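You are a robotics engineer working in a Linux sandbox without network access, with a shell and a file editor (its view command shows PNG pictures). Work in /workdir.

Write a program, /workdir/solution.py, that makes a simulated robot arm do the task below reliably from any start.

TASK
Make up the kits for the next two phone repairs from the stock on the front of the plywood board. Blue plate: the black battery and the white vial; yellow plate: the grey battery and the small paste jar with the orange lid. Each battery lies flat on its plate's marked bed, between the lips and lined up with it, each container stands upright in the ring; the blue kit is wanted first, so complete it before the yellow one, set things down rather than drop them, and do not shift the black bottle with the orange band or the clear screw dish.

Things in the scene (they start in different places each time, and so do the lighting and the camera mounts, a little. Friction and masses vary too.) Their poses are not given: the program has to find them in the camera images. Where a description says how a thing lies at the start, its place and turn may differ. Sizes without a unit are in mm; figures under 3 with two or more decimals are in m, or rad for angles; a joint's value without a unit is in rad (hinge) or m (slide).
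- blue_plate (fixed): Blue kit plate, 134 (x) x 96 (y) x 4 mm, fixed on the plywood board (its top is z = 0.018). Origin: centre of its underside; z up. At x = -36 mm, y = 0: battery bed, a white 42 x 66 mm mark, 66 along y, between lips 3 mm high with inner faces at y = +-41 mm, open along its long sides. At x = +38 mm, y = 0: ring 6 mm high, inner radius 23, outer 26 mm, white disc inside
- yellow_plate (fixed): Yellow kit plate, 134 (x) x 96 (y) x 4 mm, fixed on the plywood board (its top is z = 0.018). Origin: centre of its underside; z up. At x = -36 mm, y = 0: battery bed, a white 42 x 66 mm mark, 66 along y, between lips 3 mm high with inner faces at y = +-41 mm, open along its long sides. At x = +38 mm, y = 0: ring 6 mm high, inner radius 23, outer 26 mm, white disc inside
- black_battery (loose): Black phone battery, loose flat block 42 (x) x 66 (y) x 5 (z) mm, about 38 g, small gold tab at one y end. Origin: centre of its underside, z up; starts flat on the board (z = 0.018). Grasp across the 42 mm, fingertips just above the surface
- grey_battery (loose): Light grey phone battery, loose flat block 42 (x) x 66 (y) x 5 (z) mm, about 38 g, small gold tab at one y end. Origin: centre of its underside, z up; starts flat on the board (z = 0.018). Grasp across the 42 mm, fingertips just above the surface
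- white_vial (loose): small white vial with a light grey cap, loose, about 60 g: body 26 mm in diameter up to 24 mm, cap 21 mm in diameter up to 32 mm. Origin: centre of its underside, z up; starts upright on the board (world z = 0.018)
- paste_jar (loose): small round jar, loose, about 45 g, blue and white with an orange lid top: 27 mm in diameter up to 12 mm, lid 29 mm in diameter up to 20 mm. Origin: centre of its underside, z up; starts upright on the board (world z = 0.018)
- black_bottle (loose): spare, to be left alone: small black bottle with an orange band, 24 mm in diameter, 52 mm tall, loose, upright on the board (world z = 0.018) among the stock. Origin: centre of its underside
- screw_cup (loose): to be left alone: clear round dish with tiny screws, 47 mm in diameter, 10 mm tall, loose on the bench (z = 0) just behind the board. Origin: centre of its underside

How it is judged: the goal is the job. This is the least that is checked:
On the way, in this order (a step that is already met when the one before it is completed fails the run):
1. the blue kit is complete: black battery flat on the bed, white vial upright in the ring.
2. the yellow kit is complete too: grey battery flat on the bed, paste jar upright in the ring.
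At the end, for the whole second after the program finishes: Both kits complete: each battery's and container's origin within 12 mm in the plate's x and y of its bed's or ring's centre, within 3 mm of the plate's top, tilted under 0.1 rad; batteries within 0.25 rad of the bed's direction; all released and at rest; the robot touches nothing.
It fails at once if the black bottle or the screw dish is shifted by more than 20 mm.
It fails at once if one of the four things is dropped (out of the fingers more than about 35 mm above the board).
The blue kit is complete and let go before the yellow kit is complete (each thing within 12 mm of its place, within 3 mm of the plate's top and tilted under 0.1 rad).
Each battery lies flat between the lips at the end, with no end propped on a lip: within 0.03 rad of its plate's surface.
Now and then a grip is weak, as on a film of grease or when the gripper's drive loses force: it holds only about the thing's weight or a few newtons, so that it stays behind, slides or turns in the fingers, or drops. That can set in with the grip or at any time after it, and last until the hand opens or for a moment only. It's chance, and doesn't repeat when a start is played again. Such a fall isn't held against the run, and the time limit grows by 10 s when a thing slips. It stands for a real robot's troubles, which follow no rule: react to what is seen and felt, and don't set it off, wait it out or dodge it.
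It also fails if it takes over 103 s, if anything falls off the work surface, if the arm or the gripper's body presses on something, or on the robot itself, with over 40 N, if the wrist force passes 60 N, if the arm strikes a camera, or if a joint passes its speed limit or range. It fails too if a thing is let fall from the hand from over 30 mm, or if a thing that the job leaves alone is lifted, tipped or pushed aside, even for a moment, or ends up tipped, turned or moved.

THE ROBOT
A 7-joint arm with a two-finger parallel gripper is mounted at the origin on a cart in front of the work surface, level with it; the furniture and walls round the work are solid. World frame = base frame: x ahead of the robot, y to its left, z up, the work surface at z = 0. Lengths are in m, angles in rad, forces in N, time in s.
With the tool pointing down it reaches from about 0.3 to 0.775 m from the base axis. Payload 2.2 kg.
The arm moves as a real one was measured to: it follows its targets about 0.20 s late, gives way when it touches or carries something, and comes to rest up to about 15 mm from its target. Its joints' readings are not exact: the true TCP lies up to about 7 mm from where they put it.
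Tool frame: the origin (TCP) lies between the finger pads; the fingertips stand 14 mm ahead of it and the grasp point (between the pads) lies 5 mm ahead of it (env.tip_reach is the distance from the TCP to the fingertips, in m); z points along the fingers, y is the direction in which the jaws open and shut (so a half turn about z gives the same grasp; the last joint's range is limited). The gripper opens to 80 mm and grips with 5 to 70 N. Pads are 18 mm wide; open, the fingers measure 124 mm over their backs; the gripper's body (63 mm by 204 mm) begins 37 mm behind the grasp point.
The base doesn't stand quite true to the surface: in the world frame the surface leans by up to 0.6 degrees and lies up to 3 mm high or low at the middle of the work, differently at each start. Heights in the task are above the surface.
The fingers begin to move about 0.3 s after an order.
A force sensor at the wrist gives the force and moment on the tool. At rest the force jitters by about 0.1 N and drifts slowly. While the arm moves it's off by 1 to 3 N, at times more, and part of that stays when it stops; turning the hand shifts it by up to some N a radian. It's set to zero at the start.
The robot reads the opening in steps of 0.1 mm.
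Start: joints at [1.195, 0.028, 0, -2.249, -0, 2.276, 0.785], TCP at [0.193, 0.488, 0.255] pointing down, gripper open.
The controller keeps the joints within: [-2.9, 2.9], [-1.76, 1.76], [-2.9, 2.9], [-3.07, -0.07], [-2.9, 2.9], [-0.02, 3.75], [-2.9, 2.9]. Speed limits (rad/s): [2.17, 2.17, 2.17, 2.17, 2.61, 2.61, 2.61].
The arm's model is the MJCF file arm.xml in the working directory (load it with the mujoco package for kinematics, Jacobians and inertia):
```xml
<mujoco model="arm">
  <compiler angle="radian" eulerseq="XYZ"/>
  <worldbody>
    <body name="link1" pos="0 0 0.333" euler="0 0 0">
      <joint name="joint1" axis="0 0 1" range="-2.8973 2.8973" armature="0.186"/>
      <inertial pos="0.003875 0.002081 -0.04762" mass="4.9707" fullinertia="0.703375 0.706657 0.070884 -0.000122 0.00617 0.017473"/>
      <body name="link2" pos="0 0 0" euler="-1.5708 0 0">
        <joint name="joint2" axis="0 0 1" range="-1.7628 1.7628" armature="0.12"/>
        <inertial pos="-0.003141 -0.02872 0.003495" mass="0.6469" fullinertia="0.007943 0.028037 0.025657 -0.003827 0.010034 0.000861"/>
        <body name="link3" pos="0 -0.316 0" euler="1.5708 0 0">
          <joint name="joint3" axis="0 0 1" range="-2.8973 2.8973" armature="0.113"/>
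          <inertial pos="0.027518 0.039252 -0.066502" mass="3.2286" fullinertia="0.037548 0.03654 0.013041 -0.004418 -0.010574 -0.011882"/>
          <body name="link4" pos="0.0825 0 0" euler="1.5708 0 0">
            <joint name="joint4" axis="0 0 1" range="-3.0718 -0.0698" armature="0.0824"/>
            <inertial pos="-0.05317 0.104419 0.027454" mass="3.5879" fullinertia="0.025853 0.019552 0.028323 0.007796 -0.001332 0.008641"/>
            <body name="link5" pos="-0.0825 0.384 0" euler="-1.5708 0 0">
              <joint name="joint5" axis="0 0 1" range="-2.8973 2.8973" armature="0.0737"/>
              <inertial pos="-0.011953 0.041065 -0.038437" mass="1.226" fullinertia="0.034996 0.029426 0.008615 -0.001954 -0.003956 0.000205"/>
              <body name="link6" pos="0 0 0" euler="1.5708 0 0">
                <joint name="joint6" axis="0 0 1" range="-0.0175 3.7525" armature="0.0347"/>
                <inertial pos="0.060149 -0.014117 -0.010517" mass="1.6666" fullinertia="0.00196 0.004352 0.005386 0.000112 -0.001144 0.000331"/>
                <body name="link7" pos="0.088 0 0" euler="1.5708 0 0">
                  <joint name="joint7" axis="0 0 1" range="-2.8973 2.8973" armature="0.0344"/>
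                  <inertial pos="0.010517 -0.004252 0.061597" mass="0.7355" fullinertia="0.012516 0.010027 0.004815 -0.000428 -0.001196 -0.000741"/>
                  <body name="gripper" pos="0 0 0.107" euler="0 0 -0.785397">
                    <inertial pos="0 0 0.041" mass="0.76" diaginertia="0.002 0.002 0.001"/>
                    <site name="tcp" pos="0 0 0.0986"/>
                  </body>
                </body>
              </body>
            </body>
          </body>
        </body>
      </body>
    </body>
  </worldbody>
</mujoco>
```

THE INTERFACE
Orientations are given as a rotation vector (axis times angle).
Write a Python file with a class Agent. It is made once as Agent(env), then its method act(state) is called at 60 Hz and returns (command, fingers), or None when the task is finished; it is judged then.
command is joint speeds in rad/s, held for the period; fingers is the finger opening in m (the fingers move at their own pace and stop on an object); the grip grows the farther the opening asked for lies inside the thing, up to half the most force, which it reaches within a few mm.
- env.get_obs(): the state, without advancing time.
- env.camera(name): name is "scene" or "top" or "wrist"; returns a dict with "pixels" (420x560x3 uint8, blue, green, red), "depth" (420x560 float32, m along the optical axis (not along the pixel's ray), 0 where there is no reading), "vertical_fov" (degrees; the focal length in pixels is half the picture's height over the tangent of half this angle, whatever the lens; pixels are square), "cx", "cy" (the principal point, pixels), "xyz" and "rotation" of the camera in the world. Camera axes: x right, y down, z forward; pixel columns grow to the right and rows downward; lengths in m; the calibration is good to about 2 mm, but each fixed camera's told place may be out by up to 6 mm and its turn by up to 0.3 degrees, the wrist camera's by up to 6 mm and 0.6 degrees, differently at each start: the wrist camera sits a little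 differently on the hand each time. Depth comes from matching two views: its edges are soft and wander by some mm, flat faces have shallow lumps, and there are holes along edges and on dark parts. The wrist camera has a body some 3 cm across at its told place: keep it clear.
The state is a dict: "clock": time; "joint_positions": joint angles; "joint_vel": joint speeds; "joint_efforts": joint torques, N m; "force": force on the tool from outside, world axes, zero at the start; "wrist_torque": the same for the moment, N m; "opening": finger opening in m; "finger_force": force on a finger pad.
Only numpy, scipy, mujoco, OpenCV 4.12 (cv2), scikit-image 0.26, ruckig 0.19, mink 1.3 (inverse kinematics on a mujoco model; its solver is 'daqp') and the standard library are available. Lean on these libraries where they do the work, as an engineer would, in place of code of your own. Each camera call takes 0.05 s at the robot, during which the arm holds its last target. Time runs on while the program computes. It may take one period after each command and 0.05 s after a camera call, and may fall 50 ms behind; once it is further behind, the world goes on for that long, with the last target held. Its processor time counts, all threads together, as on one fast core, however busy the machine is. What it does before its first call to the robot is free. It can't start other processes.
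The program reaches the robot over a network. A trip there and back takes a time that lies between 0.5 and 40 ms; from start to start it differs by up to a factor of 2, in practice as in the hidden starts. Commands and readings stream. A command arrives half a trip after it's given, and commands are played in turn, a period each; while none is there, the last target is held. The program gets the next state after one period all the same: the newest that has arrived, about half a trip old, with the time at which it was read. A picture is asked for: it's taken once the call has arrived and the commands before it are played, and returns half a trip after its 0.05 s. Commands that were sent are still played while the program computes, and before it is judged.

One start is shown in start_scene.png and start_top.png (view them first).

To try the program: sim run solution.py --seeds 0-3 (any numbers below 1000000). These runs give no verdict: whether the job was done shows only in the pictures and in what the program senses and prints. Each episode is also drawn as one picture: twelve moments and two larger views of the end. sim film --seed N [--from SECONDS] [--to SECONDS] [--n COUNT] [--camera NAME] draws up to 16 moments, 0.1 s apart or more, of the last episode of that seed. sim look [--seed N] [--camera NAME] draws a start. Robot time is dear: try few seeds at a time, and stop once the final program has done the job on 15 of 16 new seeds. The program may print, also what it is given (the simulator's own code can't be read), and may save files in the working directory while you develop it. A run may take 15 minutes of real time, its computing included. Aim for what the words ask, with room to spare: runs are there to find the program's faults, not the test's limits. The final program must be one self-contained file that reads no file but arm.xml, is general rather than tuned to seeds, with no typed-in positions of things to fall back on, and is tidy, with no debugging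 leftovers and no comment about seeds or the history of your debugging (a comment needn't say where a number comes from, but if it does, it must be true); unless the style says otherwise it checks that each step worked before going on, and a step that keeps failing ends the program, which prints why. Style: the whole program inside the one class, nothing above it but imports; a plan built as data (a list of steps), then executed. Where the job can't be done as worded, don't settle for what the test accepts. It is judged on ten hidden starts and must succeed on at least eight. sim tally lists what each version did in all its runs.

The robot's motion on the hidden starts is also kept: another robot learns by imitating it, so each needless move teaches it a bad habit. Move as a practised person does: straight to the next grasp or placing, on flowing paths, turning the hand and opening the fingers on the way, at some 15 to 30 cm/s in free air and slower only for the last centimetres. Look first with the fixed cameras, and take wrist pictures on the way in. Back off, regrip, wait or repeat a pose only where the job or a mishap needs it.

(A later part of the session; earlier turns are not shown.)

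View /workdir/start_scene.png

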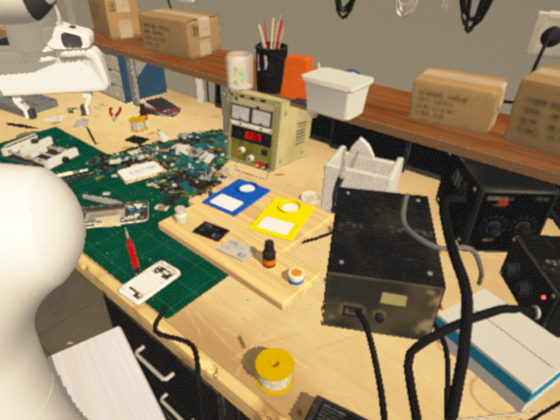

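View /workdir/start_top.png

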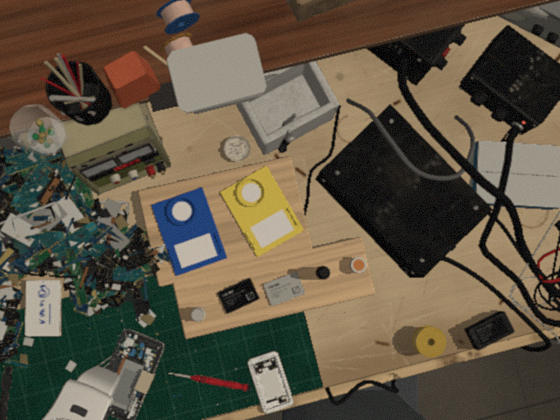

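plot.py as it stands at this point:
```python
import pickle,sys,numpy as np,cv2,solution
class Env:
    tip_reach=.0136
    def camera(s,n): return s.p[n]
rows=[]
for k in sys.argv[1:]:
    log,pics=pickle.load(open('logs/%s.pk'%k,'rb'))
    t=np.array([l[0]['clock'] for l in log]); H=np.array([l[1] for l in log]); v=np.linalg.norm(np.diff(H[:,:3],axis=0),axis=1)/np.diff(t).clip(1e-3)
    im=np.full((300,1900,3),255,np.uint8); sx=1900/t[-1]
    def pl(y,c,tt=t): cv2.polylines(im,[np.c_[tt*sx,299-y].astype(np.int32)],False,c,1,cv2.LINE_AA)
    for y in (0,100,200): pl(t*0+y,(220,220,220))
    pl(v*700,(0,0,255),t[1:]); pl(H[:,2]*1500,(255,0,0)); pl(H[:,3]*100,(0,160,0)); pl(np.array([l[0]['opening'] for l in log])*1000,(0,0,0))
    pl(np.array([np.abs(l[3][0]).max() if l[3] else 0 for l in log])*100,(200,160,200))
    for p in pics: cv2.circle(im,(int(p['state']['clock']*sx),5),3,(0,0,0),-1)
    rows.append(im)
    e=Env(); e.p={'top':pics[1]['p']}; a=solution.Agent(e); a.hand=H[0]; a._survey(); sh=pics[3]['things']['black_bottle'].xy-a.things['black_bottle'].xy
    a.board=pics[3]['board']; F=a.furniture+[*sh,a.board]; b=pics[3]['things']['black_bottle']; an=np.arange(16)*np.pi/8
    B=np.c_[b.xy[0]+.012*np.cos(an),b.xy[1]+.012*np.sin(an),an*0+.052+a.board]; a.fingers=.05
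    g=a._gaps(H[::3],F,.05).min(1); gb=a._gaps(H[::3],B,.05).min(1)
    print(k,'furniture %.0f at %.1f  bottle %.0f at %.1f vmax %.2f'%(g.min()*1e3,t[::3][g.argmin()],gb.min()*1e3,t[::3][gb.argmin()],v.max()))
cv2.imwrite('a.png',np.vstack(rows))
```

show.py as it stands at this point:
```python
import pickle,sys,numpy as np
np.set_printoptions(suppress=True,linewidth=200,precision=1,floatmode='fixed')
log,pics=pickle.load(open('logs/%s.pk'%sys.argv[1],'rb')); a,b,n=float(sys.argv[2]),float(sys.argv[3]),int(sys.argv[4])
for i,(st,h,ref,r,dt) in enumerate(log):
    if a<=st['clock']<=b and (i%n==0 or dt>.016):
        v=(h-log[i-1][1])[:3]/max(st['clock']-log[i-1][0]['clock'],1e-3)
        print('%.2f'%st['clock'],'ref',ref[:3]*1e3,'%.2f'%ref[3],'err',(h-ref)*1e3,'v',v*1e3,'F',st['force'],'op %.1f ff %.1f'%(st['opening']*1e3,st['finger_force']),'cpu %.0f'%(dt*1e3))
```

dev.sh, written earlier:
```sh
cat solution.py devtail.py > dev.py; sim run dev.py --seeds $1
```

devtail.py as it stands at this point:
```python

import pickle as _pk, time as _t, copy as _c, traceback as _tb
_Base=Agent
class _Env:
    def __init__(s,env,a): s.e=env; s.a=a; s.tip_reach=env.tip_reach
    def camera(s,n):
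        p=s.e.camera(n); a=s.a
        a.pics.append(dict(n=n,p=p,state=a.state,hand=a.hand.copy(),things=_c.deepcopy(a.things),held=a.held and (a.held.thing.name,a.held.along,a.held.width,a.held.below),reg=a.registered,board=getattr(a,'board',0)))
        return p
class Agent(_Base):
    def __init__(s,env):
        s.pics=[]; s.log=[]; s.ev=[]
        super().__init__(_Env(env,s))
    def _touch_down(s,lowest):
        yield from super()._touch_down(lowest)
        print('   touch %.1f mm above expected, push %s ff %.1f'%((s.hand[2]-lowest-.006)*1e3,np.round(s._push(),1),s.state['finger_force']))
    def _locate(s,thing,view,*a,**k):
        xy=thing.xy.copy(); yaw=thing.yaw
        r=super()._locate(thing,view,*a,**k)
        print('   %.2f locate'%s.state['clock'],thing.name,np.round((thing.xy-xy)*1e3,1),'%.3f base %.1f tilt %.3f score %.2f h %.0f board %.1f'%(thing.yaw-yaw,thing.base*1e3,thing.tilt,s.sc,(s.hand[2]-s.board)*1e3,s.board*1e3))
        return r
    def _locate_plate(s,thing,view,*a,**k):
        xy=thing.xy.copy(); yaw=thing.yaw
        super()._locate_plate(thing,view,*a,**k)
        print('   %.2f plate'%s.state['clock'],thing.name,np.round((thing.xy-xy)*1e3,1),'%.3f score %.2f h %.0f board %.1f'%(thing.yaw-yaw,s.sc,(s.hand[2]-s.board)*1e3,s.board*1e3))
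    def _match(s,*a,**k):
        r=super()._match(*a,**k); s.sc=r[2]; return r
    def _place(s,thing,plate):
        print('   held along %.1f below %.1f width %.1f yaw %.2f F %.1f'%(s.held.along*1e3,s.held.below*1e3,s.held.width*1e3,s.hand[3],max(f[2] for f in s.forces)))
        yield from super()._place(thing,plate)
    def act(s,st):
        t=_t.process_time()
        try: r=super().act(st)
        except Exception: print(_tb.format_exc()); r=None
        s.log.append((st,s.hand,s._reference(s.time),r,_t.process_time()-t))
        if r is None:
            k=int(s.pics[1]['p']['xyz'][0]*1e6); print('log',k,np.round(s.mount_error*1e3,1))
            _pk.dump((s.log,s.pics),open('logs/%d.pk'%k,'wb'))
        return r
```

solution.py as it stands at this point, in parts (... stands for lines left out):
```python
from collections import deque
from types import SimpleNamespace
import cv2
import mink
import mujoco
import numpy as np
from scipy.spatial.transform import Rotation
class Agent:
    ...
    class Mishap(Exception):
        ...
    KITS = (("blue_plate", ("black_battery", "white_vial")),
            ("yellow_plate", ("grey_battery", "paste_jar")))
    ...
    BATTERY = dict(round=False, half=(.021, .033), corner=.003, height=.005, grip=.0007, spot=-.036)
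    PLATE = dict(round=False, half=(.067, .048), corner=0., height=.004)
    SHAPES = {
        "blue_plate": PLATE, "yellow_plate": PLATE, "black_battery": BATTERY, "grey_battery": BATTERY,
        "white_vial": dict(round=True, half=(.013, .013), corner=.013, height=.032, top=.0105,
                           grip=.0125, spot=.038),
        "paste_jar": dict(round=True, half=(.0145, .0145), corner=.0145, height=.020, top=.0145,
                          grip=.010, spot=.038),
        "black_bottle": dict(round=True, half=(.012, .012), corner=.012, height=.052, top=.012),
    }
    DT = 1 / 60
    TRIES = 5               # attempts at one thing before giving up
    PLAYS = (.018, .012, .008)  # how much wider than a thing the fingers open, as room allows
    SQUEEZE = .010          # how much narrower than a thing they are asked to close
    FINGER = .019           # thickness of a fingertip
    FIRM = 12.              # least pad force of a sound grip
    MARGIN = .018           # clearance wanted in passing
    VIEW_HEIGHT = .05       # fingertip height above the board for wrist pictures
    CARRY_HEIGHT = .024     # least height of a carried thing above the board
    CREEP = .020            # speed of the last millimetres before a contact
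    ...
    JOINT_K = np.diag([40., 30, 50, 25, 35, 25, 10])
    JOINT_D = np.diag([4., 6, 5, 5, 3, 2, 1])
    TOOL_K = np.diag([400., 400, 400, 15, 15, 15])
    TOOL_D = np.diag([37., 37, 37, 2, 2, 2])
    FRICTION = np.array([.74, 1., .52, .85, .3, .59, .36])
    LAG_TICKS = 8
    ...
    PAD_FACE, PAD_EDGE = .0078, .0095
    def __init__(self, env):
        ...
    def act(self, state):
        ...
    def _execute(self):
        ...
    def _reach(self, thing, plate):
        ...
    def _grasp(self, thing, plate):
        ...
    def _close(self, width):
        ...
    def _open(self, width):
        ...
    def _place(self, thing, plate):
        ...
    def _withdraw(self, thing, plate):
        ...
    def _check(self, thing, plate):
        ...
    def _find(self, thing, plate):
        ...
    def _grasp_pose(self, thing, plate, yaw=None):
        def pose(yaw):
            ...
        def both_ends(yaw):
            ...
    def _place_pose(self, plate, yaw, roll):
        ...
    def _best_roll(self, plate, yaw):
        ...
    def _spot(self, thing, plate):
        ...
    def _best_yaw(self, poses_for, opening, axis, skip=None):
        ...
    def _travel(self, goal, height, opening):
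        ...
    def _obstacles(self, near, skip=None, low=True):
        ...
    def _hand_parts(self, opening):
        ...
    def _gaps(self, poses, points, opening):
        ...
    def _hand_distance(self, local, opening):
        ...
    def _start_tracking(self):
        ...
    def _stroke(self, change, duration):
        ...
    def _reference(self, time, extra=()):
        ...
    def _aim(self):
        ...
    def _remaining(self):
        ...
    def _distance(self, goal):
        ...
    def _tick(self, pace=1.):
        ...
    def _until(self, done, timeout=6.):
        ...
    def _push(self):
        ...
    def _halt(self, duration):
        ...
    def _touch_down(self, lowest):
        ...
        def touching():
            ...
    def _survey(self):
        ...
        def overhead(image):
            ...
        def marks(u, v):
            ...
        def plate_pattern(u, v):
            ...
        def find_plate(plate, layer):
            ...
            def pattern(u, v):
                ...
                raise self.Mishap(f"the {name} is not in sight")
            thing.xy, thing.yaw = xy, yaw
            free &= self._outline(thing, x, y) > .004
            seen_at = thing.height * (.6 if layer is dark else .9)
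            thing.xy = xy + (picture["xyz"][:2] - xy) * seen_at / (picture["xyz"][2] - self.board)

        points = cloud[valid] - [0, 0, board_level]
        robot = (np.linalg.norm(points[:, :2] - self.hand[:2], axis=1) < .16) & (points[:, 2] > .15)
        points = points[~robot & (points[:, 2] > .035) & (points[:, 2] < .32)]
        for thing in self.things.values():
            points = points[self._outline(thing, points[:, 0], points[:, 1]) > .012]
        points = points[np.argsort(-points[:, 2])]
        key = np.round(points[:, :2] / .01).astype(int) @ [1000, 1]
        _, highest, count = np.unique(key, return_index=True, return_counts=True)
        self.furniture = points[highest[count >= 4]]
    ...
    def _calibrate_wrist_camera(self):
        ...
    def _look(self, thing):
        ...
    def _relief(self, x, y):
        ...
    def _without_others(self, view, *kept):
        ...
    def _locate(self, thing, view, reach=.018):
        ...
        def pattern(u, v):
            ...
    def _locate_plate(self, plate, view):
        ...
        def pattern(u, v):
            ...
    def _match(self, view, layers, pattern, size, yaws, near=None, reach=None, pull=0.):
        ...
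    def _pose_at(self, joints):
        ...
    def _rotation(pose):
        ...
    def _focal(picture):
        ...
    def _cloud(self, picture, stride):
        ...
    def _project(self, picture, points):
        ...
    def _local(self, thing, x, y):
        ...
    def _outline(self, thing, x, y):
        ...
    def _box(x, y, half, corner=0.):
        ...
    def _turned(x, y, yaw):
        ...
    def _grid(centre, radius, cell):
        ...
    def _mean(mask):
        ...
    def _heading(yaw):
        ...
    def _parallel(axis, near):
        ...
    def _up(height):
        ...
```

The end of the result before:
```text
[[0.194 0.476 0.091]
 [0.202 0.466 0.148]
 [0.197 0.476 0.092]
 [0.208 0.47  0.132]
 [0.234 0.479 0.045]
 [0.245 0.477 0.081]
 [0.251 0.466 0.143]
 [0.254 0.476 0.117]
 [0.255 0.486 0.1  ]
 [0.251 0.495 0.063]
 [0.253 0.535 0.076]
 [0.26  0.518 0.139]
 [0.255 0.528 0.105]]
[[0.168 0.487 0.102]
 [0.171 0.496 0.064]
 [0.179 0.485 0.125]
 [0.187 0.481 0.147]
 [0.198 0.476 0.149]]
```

```bash
cd /workdir; python - <<'E'
s=open('solution.py').read()
a="""        robot = (np.linalg.norm(points[:, :2] - self.hand[:2], axis=1) < .16) & (points[:, 2] > .15)
"""
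assert a in s
s=s.replace(a,"""        robot = np.linalg.norm(points[:, :2] - self.hand[:2], axis=1) < .16
""")
open('solution.py','w').write(s)
E
sed -i "s/push %s ff %.1f'%(/push %s ff %.1f roll %.2f'%(/; s/s.state\['finger_force'\]))/s.state['finger_force'],s.hand[5]))/" devtail.py
sh dev.sh 2 | grep -v -e drawn;  sh dev.sh 6 | grep -v -e drawn; python plot.py 407228 417632
```

View /workdir/a.png

```text
seed 2: ran (22.12 s, 0.32 s of it while the program computed)
  peaks (forces smoothed over 0.04 s; joint_speed as a share of its limit): {'wrist_N': 9.32, 'joint_speed': 0.67}
  printed:
       1.77 locate black_battery [ 3.6 -1.2] 0.021 base -0.1 tilt 0.002 score 0.89 h 100 board 19.9
       2.16 locate black_battery [-0.8 -0.4] 0.000 base -0.1 tilt 0.000 score 0.92 h 60 board 19.9
       held along 0.4 below 0.9 width 41.4 yaw 2.19 F 6.3
       4.25 plate blue_plate [-2.2 -0.9] 0.002 score 0.15 h 23 board 21.3
       touch -1.6 mm above expected, push [-1.6 -0.8  5.4] ff 35.0 roll 0.00
       5.64 plate blue_plate [-0.4 -1.1] -0.001 score 0.35 h 12 board 20.0
       5.64 locate black_battery [-0.2  0. ] -0.010 base 3.9 tilt 0.001 score 0.61 h 12 board 20.0
    5.6 s, black_battery set down: +1.7, +0.7 mm off its place, turned -0.02 rad, tilted 0.001 rad
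       6.11 locate white_vial [-1.7 -3.3] 0.000 base 0.4 tilt 0.027 score 0.81 h 60 board 18.4
       held along -1.2 below 12.1 width 25.2 yaw 1.93 F 1.2
       8.44 plate blue_plate [ 1.1 -0.1] 0.004 score 0.74 h 45 board 20.0
       touch 3.9 mm above expected, push [-8.  -2.1 18.3] ff 35.0 roll 0.00
       9.85 plate blue_plate [ 0.1 -0.2] -0.005 score 0.52 h 36 board 20.5
       9.85 locate white_vial [ 0.1 -0. ] -0.724 base 4.4 tilt 0.018 score 0.85 h 36 board 20.5
    9.8 s, white_vial set down: +0.7, -0.7 mm off its place, turned +0.00 rad, tilted 0.018 rad
       10.54 locate grey_battery [-1.3 -2.2] 0.004 base -0.1 tilt 0.003 score 0.95 h 48 board 18.5
       held along -0.6 below 1.6 width 41.4 yaw 1.93 F 5.3
       13.05 plate yellow_plate [-1.9 -1.5] 0.007 score 0.38 h 32 board 22.4
       touch -1.8 mm above expected, push [-1.1 -1.1  7.2] ff 30.7 roll 0.07
       14.65 plate yellow_plate [-0.5  0. ] 0.003 score 0.40 h 20 board 20.8
       14.65 locate grey_battery [-0.6  2.3] -0.010 base 3.9 tilt 0.002 score 0.81 h 20 board 20.8
    14.7 s, grey_battery set down: +2.3, +0.0 mm off its place, turned -0.01 rad, tilted 0.002 rad
       15.83 locate paste_jar [-1.  -2.9] 0.000 base -0.4 tilt 0.019 score 0.77 h 51 board 18.2
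       held along 0.2 below 9.6 width 27.7 yaw 2.15 F 0.4
       18.73 plate yellow_plate [1.5 1. ] -0.002 score 0.61 h 42 board 21.1
       touch 0.1 mm above expected, push [-0.8 -0.7  2.7] ff 35.0 roll -0.01
       20.42 plate yellow_plate [1.1 0.3] -0.004 score 0.53 h 32 board 21.4
       20.42 locate paste_jar [0.9 0.8] -1.666 base 3.7 tilt 0.015 score 0.85 h 32 board 21.4
    20.4 s, paste_jar set down: -1.0, -0.3 mm off its place, turned +0.00 rad, tilted 0.015 rad
    Both kits are complete.
    log 407228 [-4.5  1.3 -0. ]
1 run
seed 6: ran (26.67 s, 0.61 s of it while the program computed)
  peaks (forces smoothed over 0.04 s; joint_speed as a share of its limit): {'wrist_N': 13.77, 'joint_speed': 0.53}
  printed:
       2.24 locate black_battery [6.  1.7] 0.001 base -0.0 tilt 0.002 score 0.95 h 97 board 23.2
       2.69 locate black_battery [-0.5 -0.7] 0.008 base -0.1 tilt 0.002 score 0.95 h 59 board 23.2
       held along 0.1 below 0.6 width 41.5 yaw 1.92 F 6.7
       4.72 plate blue_plate [-1.4 -0.7] -0.002 score 0.22 h 25 board 23.6
       touch -1.0 mm above expected, push [-3.4 -1.   9.8] ff 35.1 roll 0.00
    5.8 s, black_battery: the hand met something
       7.02 locate black_battery [ 0.7 -0.2] -0.003 base 3.9 tilt 0.002 score 0.94 h 92 board 22.7
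       held along -0.8 below 0.9 width 41.5 yaw 2.01 F 0.3
       8.65 plate blue_plate [-0.1  0. ] 0.025 score 0.26 h 4 board 23.1
       touch -0.7 mm above expected, push [-0.3 -0.   3.2] ff 35.0 roll -0.00
       10.33 plate blue_plate [-0.  -0.6] -0.025 score 0.36 h 14 board 22.9
       10.33 locate black_battery [-0.1  1. ] -0.013 base 3.9 tilt 0.001 score 0.68 h 14 board 22.9
    10.3 s, black_battery set down: +0.3, +0.1 mm off its place, turned +0.01 rad, tilted 0.001 rad
       10.70 locate white_vial [-0.4 -2.8] 0.000 base 0.5 tilt 0.021 score 0.84 h 58 board 22.5
       held along -0.7 below 11.9 width 25.3 yaw 1.92 F 0.6
       13.03 plate blue_plate [ 1.5 -0.7] 0.009 score 0.74 h 56 board 22.5
       touch 0.3 mm above expected, push [-3.7 -1.  10.3] ff 35.0 roll 0.00
       14.72 plate blue_plate [ 0.  -0.2] -0.000 score 0.48 h 33 board 22.7
       14.72 locate white_vial [-0.2  0. ] -0.714 base 4.4 tilt 0.002 score 0.88 h 33 board 22.7
    14.7 s, white_vial set down: +0.1, +0.2 mm off its place, turned +0.00 rad, tilted 0.002 rad
       15.45 locate grey_battery [ 0.4 -1. ] -0.004 base -0.1 tilt 0.002 score 0.96 h 46 board 22.9
       held along -0.0 below 1.1 width 41.5 yaw 2.13 F 0.6
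       17.63 plate yellow_plate [-0.8 -0.7] -0.004 score 0.21 h 25 board 23.9
       touch -1.4 mm above expected, push [-1.7 -1.3  4.8] ff 38.6 roll 0.10
       19.07 plate yellow_plate [ 0.6 -0.3] 0.012 score 0.38 h 21 board 23.2
       19.07 locate grey_battery [-2.9 -0.1] -0.008 base 3.9 tilt 0.001 score 0.85 h 21 board 23.2
    19.1 s, grey_battery set down: +1.2, +1.1 mm off its place, turned -0.02 rad, tilted 0.001 rad
       20.32 locate paste_jar [-0.6 -2.1] 0.000 base -0.3 tilt 0.022 score 0.78 h 49 board 22.6
       held along -0.3 below 10.0 width 27.6 yaw 2.11 F 0.6
       23.29 plate yellow_plate [1.8 0.1] -0.002 score 0.60 h 45 board 23.0
       touch -0.1 mm above expected, push [-2.1 -0.7  7.5] ff 35.0 roll -0.00
       24.99 plate yellow_plate [1.1 0.2] -0.007 score 0.49 h 31 board 23.1
       24.99 locate paste_jar [0.9 0.2] -1.626 base 3.7 tilt 0.028 score 0.86 h 31 board 23.1
    25.0 s, paste_jar set down: -1.1, -0.9 mm off its place, turned +0.00 rad, tilted 0.028 rad
    Both kits are complete.
    log 417632 [ 0.1  2.9 -4.7]
1 run
407228 furniture 19 at 8.9  bottle 7 at 14.0 vmax 0.35
417632 furniture 18 at 13.0  bottle 8 at 18.4 vmax 0.35
```

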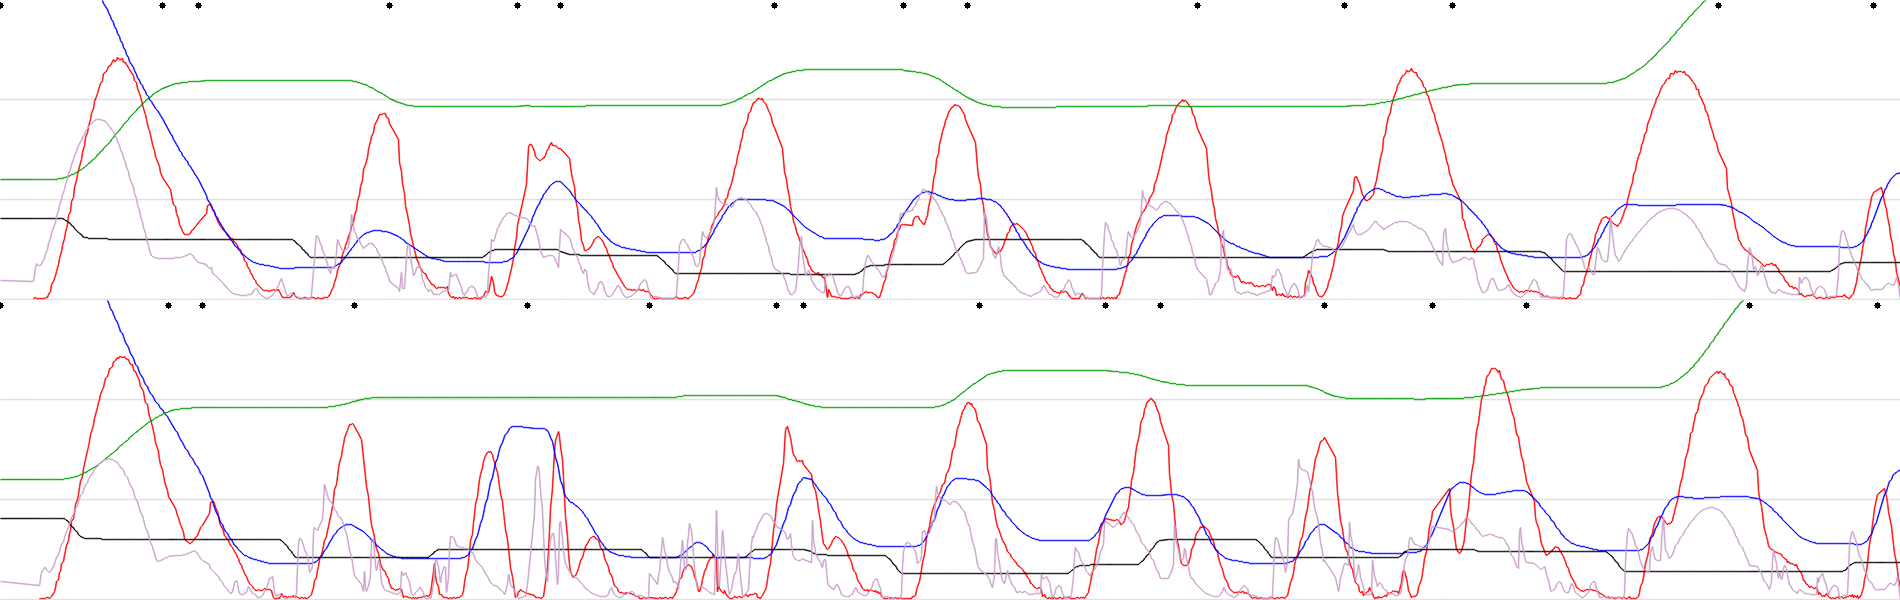

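```bash
cd /workdir; python show.py 407228 8.3 9.5 3; echo; python show.py 417632 5.0 5.95 2; echo; python show.py 417632 17.9 19.0 3
```

```text
8.34 ref [534.1 224.3  63.0] 2.21 err [-22.7 -20.7   3.0 -59.6   1.2  -7.7] v [211.9 183.0  -0.6] F [0.2 0.7 0.0] op 25.1 ff 35.0 cpu 1
8.39 ref [541.9 231.1  61.3] 2.23 err [-20.3 -18.5   4.5 -53.1   1.4  -7.6] v [200.8 174.9  -5.2] F [ 1.6  0.5 -1.5] op 25.1 ff 35.0 cpu 0
8.44 ref [548.5 236.9  59.0] 2.25 err [-17.4 -16.0   6.1 -45.4   1.5  -7.5] v [184.3 159.9 -15.4] F [ 1.7 -1.1 -0.5] op 25.1 ff 35.0 cpu 102
8.57 ref [553.9 241.5  56.3] 2.27 err [-3.8 -4.2  4.3 -9.1  1.4 -6.2] v [124.5 105.5 -51.9] F [ 1.6  0.5 -0.9] op 25.7 ff 5.1 cpu 1
8.62 ref [558.0 245.0  53.5] 2.28 err [-2.9 -3.3  4.1 -7.4  1.1 -5.3] v [ 87.8  76.5 -62.1] F [ 0.6  0.6 -1.7] op 25.0 ff 35.0 cpu 4
8.67 ref [560.8 247.3  50.8] 2.28 err [-2.2 -2.7  3.7 -5.4  0.7 -4.0] v [ 61.6  53.2 -64.5] F [ 1.0  1.0 -0.9] op 24.9 ff 35.0 cpu 4
8.72 ref [562.6 248.7  48.3] 2.29 err [-1.4 -2.1  3.0 -2.0  0.3 -2.6] v [ 48.0  34.0 -60.6] F [ 0.8  0.4 -1.7] op 24.9 ff 35.0 cpu 5
8.77 ref [563.5 249.2  45.9] 2.29 err [-0.2 -1.3  2.8  1.8  0.0 -1.7] v [ 35.7  21.9 -52.5] F [ 0.4  0.3 -1.4] op 24.9 ff 35.0 cpu 2
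8.82 ref [563.8 249.3  43.6] 2.29 err [ 0.9 -0.7  2.8  4.6 -0.1 -1.1] v [ 22.6  10.1 -42.6] F [ 0.7 -0.2 -0.8] op 24.9 ff 35.0 cpu 2
8.87 ref [563.8 249.3  41.6] 2.29 err [ 1.3 -0.5  2.7  5.5 -0.6  0.2] v [  4.1   1.1 -39.7] F [ 0.4  0.2 -0.2] op 24.9 ff 35.0 cpu 2
8.92 ref [563.8 249.3  40.2] 2.29 err [ 1.2 -0.6  2.4  5.5 -1.0  1.5] v [ -4.5  -3.0 -36.9] F [ 0.1  0.1 -0.9] op 24.9 ff 35.0 cpu 1
8.97 ref [563.8 249.3  39.1] 2.29 err [ 1.0 -0.7  1.8  5.4 -0.9  1.4] v [ -1.3  -2.1 -30.2] F [-0.2  0.0 -1.2] op 24.9 ff 35.0 cpu 3
9.02 ref [563.8 249.3  38.3] 2.29 err [ 1.0 -0.7  1.7  5.5 -0.8  0.9] v [ 1.0  1.1 -0.1] F [-1.2 -0.2  2.5] op 24.9 ff 35.0 cpu 1
9.07 ref [563.8 249.3  38.2] 2.29 err [ 1.3 -0.5  2.0  5.5 -0.3 -0.6] v [ 3.0  1.5 -0.4] F [-0.2 -0.5  1.1] op 24.9 ff 35.0 cpu 5
9.12 ref [563.8 249.3  38.4] 2.29 err [ 1.5 -0.5  1.8  5.5 -0.1 -1.2] v [ 1.8  1.1 -0.5] F [-0.7 -0.0  1.7] op 24.9 ff 35.0 cpu 1
9.17 ref [563.8 249.3  38.7] 2.29 err [ 1.5 -0.5  1.5  5.4 -0.1 -1.3] v [ 0.4 -0.2 -0.2] F [-0.4 -0.1  0.8] op 24.9 ff 35.0 cpu 0
9.22 ref [563.8 249.3  39.0] 2.29 err [ 1.5 -0.5  1.2  4.7 -0.1 -1.3] v [-0.4  0.5  0.6] F [-0.3  0.0  0.6] op 24.9 ff 35.0 cpu 0
9.27 ref [563.8 249.3  39.1] 2.29 err [ 1.5 -0.5  1.1  4.0 -0.1 -1.3] v [-1.3  0.3 -1.3] F [-0.2  0.1  0.9] op 24.9 ff 35.0 cpu 5
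9.32 ref [563.8 249.3  39.1] 2.29 err [ 1.5 -0.5  1.1  3.2 -0.1 -1.3] v [-0.3 -0.7 -0.5] F [-0.2  0.2  0.9] op 24.9 ff 35.0 cpu 3
9.37 ref [563.8 249.3  39.1] 2.29 err [ 1.5 -0.5  1.1  2.4 -0.1 -1.2] v [-0.1  0.4  0.1] F [0.2 0.4 0.2] op 26.6 ff 0.0 cpu 2
9.40 ref [563.8 249.3  39.1] 2.29 err [ 1.3 -0.5  0.9  2.1 -0.2 -0.9] v [-5.8 -1.1 -3.8] F [-0.0  0.1  0.4] op 29.0 ff 0.0 cpu 41
9.42 ref [563.8 249.3  39.1] 2.29 err [ 1.2 -0.6  0.8  2.0 -0.3 -0.7] v [-6.3 -3.2 -4.8] F [-0.2  0.1  0.1] op 30.3 ff 0.0 cpu 3
9.47 ref [563.8 249.3  39.7] 2.29 err [ 0.8 -0.8 -0.1  1.7 -0.5  0.1] v [-7.5 -2.2 -5.7] F [0.1 0.1 0.0] op 32.8 ff 0.0 cpu 2

5.02 ref [501.0 216.8  33.1] 2.01 err [ 1.9 -1.1  2.8  1.0  0.5 -1.2] v [ 50.1  11.9 -49.8] F [0.6 0.7 0.1] op 41.3 ff 35.0 cpu 5
5.05 ref [501.0 216.7  32.1] 2.01 err [ 3.1 -0.7  2.2  2.8  0.5 -0.4] v [ 31.2   8.4 -47.9] F [ 0.3  0.1 -0.1] op 41.3 ff 35.0 cpu 4
5.08 ref [500.8 216.7  31.2] 2.01 err [ 3.8 -0.4  1.5  3.9  0.4  0.8] v [  8.9   3.9 -46.0] F [ 0.7 -0.1 -0.6] op 41.3 ff 35.0 cpu 1
5.12 ref [500.8 216.6  30.5] 2.01 err [ 3.8 -0.4  0.9  4.3  0.4  2.5] v [ -8.2  -2.4 -39.5] F [ 0.7  0.0 -0.9] op 41.3 ff 35.0 cpu 1
5.15 ref [500.7 216.6  29.8] 2.01 err [ 3.4 -0.6  0.4  4.4  0.3  3.9] v [-12.4  -4.4 -30.8] F [-0.6  0.0 -1.3] op 41.3 ff 35.0 cpu 4
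5.18 ref [500.7 216.6  29.1] 2.01 err [ 3.2 -0.7  0.3  4.4  0.3  4.4] v [ -4.6  -2.9 -22.1] F [-0.8 -0.4 -0.9] op 41.3 ff 35.0 cpu 3
5.22 ref [500.7 216.6  28.5] 2.01 err [ 3.1 -0.7  0.4  4.4  0.3  4.1] v [ -1.8  -1.3 -15.4] F [-0.7  0.1 -0.7] op 41.3 ff 35.0 cpu 1
5.25 ref [500.7 216.6  27.8] 2.01 err [ 3.0 -0.8  0.6  4.4  0.3  3.4] v [ -2.6  -2.1 -13.3] F [-0.6 -0.1 -0.7] op 41.3 ff 35.0 cpu 2
5.28 ref [500.7 216.6  27.1] 2.01 err [ 2.8 -0.8  0.8  4.4  0.3  2.7] v [ -4.8  -1.2 -11.9] F [-0.4  0.1 -0.3] op 41.3 ff 35.0 cpu 0
5.32 ref [500.7 216.6  26.5] 2.01 err [ 2.6 -0.9  1.1  4.4  0.4  2.1] v [ -6.5  -4.2 -12.9] F [-0.2  0.0 -0.4] op 41.3 ff 35.0 cpu 0
5.35 ref [500.7 216.6  25.9] 2.01 err [ 2.4 -1.0  1.3  4.4  0.4  1.4] v [ -6.6  -1.3 -12.1] F [-3.0 -0.9  9.2] op 41.3 ff 35.1 cpu 2
5.38 ref [500.7 216.6  25.6] 2.01 err [ 2.5 -1.0  1.5  4.4  0.5  0.1] v [ 3.0  0.8 -0.4] F [-2.2 -0.7  6.3] op 41.3 ff 35.0 cpu 1
5.42 ref [500.7 216.6  25.5] 2.01 err [ 2.5 -0.9  1.6  4.2  0.5 -0.7] v [2.6 0.8 1.6] F [-2.0 -0.6  5.2] op 41.3 ff 35.0 cpu 2
5.45 ref [500.7 216.6  25.6] 2.01 err [ 2.6 -0.9  1.6  4.0  0.5 -1.1] v [ 2.1 -1.1  0.1] F [-1.7 -0.5  5.3] op 41.3 ff 35.0 cpu 0
5.48 ref [500.7 216.6  25.7] 2.01 err [ 2.6 -0.9  1.4  3.9  0.5 -1.3] v [ 0.5  0.9 -0.4] F [-1.6 -0.6  5.1] op 41.3 ff 35.0 cpu 0
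5.52 ref [500.7 216.6  25.9] 2.01 err [ 2.6 -0.9  1.3  3.6  0.5 -1.5] v [0.5 0.1 1.1] F [-1.3 -0.3  4.3] op 41.3 ff 35.0 cpu 3
5.55 ref [500.7 216.6  26.1] 2.01 err [ 2.7 -0.9  1.1  3.4  0.5 -1.5] v [-1.2 -0.6 -0.3] F [-0.6 -0.0  2.6] op 41.3 ff 35.0 cpu 3
5.58 ref [500.7 216.6  26.1] 2.01 err [ 2.6 -0.9  1.1  3.3  0.5 -1.5] v [ 0.4 -0.0  1.4] F [0.2 0.2 1.4] op 41.3 ff 35.0 cpu 2
5.62 ref [500.7 216.6  26.2] 2.01 err [ 2.6 -0.9  1.1  3.0  0.5 -1.5] v [-1.9  0.5  0.0] F [0.0 0.5 1.7] op 41.3 ff 35.0 cpu 4
5.65 ref [500.7 216.6  26.2] 2.01 err [ 2.5 -1.0  1.0  2.7  0.5 -1.4] v [-3.4 -2.3 -0.7] F [-0.1  0.4  1.6] op 41.3 ff 35.0 cpu 1
5.68 ref [500.7 216.6  26.2] 2.01 err [ 2.3 -1.0  1.0  2.3  0.5 -1.2] v [-5.1  0.8 -0.4] F [-0.1  0.2  2.1] op 41.3 ff 35.0 cpu 0
5.72 ref [500.7 216.6  26.2] 2.01 err [ 2.2 -1.0  1.0  2.0  0.5 -1.0] v [-4.0  0.1 -2.1] F [-0.3  0.2  0.8] op 42.5 ff 0.0 cpu 0
5.75 ref [500.7 216.6  26.2] 2.01 err [ 1.9 -1.2  0.8  1.6  0.5 -0.3] v [-14.3  -7.3  -7.9] F [-10.6  -4.4  14.4] op 44.7 ff 7.5 cpu 17
5.78 ref [500.7 216.6  26.3] 2.01 err [ 0.5 -1.8  0.8  1.5  0.4  1.3] v [-45.9 -19.8   7.8] F [-1.9 -0.8  1.1] op 47.1 ff 0.1 cpu 0
5.82 ref [500.7 216.6  26.6] 2.01 err [-0.4 -2.1  0.6  1.3  0.3  1.9] v [-22.6  -7.2  -0.2] F [-1.6 -0.3  0.7] op 48.6 ff 0.0 cpu 1
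5.85 ref [500.7 216.6  27.0] 2.01 err [-0.7 -2.1  0.1  1.1  0.3  1.9] v [-5.3  0.3 -3.8] F [-3.8 -2.4  6.9] op 49.2 ff 3.6 cpu 0
5.88 ref [500.7 216.6  27.3] 2.01 err [-0.9 -2.2 -0.1  0.9  0.3  2.0] v [-4.3 -1.0  4.0] F [-1.4 -1.1  1.4] op 49.7 ff 0.6 cpu 3
5.92 ref [500.7 216.6  27.4] 2.01 err [-0.9 -2.2 -0.3  0.8  0.3  2.0] v [0.2 2.0 1.0] F [-1.9 -1.1  2.7] op 49.8 ff 1.4 cpu 0
5.95 ref [500.7 216.6  27.4] 2.01 err [-0.9 -2.2 -0.2  0.8  0.3  2.0] v [0.3 1.8 0.7] F [-0.6 -0.0  0.5] op 49.9 ff 0.2 cpu 4

17.92 ref [470.2 349.7  37.0] 2.00 err [ 3.5  0.3  0.8  8.3  5.6 -8.2] v [ 39.2  30.8 -52.2] F [ 0.1 -0.5 -0.0] op 41.3 ff 35.0 cpu 1
17.97 ref [470.8 350.3  35.5] 2.00 err [ 4.3  0.9 -0.2  6.3  6.2 -4.5] v [ 20.8  18.5 -45.8] F [-0.1 -0.1 -0.3] op 41.3 ff 35.0 cpu 3
18.02 ref [470.7 350.2  34.4] 2.00 err [ 5.0  1.4 -1.0  4.2  6.6 -1.0] v [  6.6   6.2 -34.5] F [-0.2  0.5 -0.8] op 41.3 ff 35.0 cpu 0
18.07 ref [470.5 350.1  33.5] 2.00 err [ 5.0  1.5 -1.3  3.3  6.9  0.9] v [ -7.6  -5.2 -19.2] F [-0.5  0.0 -0.3] op 41.3 ff 35.0 cpu 1
18.12 ref [470.5 350.1  32.6] 2.00 err [ 4.7  1.3 -0.9  3.4  7.1  1.9] v [-5.5 -4.1 -6.0] F [-0.2 -0.2 -0.8] op 41.3 ff 35.0 cpu 0
18.17 ref [470.5 350.1  31.6] 2.00 err [ 4.5  1.1 -0.2  3.5  7.1  2.0] v [-3.0 -1.1 -5.5] F [-0.3 -0.2 -0.3] op 41.3 ff 35.0 cpu 0
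18.22 ref [470.5 350.1  30.6] 2.00 err [4.3 1.0 0.4 3.4 6.9 0.6] v [-4.0 -2.6 -9.5] F [-0.2  0.2 -0.3] op 41.3 ff 35.0 cpu 0
18.27 ref [470.5 350.1  29.7] 2.00 err [ 4.3  0.9  0.8  3.3  6.4 -2.2] v [ 4.3  3.8 -5.7] F [-1.8 -1.2  4.6] op 41.3 ff 38.6 cpu 0
18.32 ref [470.5 350.1  29.3] 2.00 err [ 4.2  0.9  1.2  3.3  6.1 -4.0] v [-0.4 -1.3  0.9] F [-1.6 -0.9  3.7] op 41.3 ff 37.7 cpu 0
18.37 ref [470.5 350.1  29.2] 2.00 err [ 4.2  0.9  1.1  3.3  5.8 -5.5] v [ 0.0  0.5 -2.4] F [-1.8 -1.0  5.4] op 41.3 ff 38.8 cpu 1
18.42 ref [470.5 350.1  29.3] 2.00 err [ 4.2  0.9  1.1  3.2  5.4 -6.7] v [-2.3 -0.4  3.5] F [-0.2 -0.2  1.9] op 41.3 ff 36.0 cpu 0
18.47 ref [470.5 350.1  29.4] 2.00 err [ 4.0  0.8  1.1  3.2  5.0 -7.2] v [-7.1 -2.7 -0.9] F [0.3 0.7 0.5] op 41.3 ff 35.1 cpu 0
18.52 ref [470.5 350.1  29.5] 2.00 err [ 3.6  0.6  1.0  3.2  4.8 -6.7] v [-8.4 -3.9  0.2] F [0.1 0.4 0.5] op 41.3 ff 35.0 cpu 0
18.57 ref [470.5 350.1  29.5] 2.00 err [ 3.1  0.4  1.0  3.3  4.5 -6.0] v [-10.4  -4.1   0.1] F [0.5 0.5 0.5] op 41.3 ff 35.1 cpu 0
18.62 ref [470.5 350.1  29.5] 2.00 err [ 2.6  0.2  1.1  3.4  4.2 -5.4] v [-6.3 -3.8  1.8] F [ 0.0 -0.1  1.3] op 41.8 ff 5.7 cpu 1
18.67 ref [470.5 350.1  29.5] 2.00 err [ 1.6 -0.3  1.1  3.1  3.9 -3.4] v [-33.5 -14.9   5.1] F [-6.0 -3.7  8.9] op 44.6 ff 4.7 cpu 15
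18.72 ref [470.5 350.1  29.9] 2.00 err [-0.1 -0.9  1.2  2.9  3.7 -1.5] v [-26.3  -9.9   7.8] F [-0.5 -0.8  0.9] op 48.0 ff 0.2 cpu 2
18.77 ref [470.5 350.0  31.4] 2.00 err [-0.8 -1.0 -0.3  2.8  3.6 -0.6] v [-8.8  0.1 -2.9] F [-0.5 -1.5  1.7] op 49.4 ff 0.8 cpu 1
18.82 ref [470.4 349.5  34.4] 2.00 err [-0.7 -0.5 -3.2  2.2  3.4 -0.3] v [0.2 1.2 2.9] F [-2.9 -2.7  4.0] op 49.8 ff 1.8 cpu 1
18.87 ref [470.2 348.3  38.8] 2.00 err [-0.5  0.8 -7.4  1.1  3.1 -0.0] v [3.4 2.0 7.0] F [-0.4  0.0 -0.5] op 49.9 ff 0.0 cpu 0
18.92 ref [469.8 346.1  44.3] 2.00 err [  0.2   3.2 -11.9  -0.1   2.5  -0.2] v [ 6.0  3.6 26.9] F [-0.6 -0.4 -0.5] op 50.0 ff 0.0 cpu 0
18.97 ref [469.2 342.7  50.5] 2.00 err [  0.9   6.6 -15.8  -1.1   2.0   0.3] v [-0.6 -2.1 57.3] F [-0.4  0.5 -0.8] op 50.0 ff 0.0 cpu 1
```

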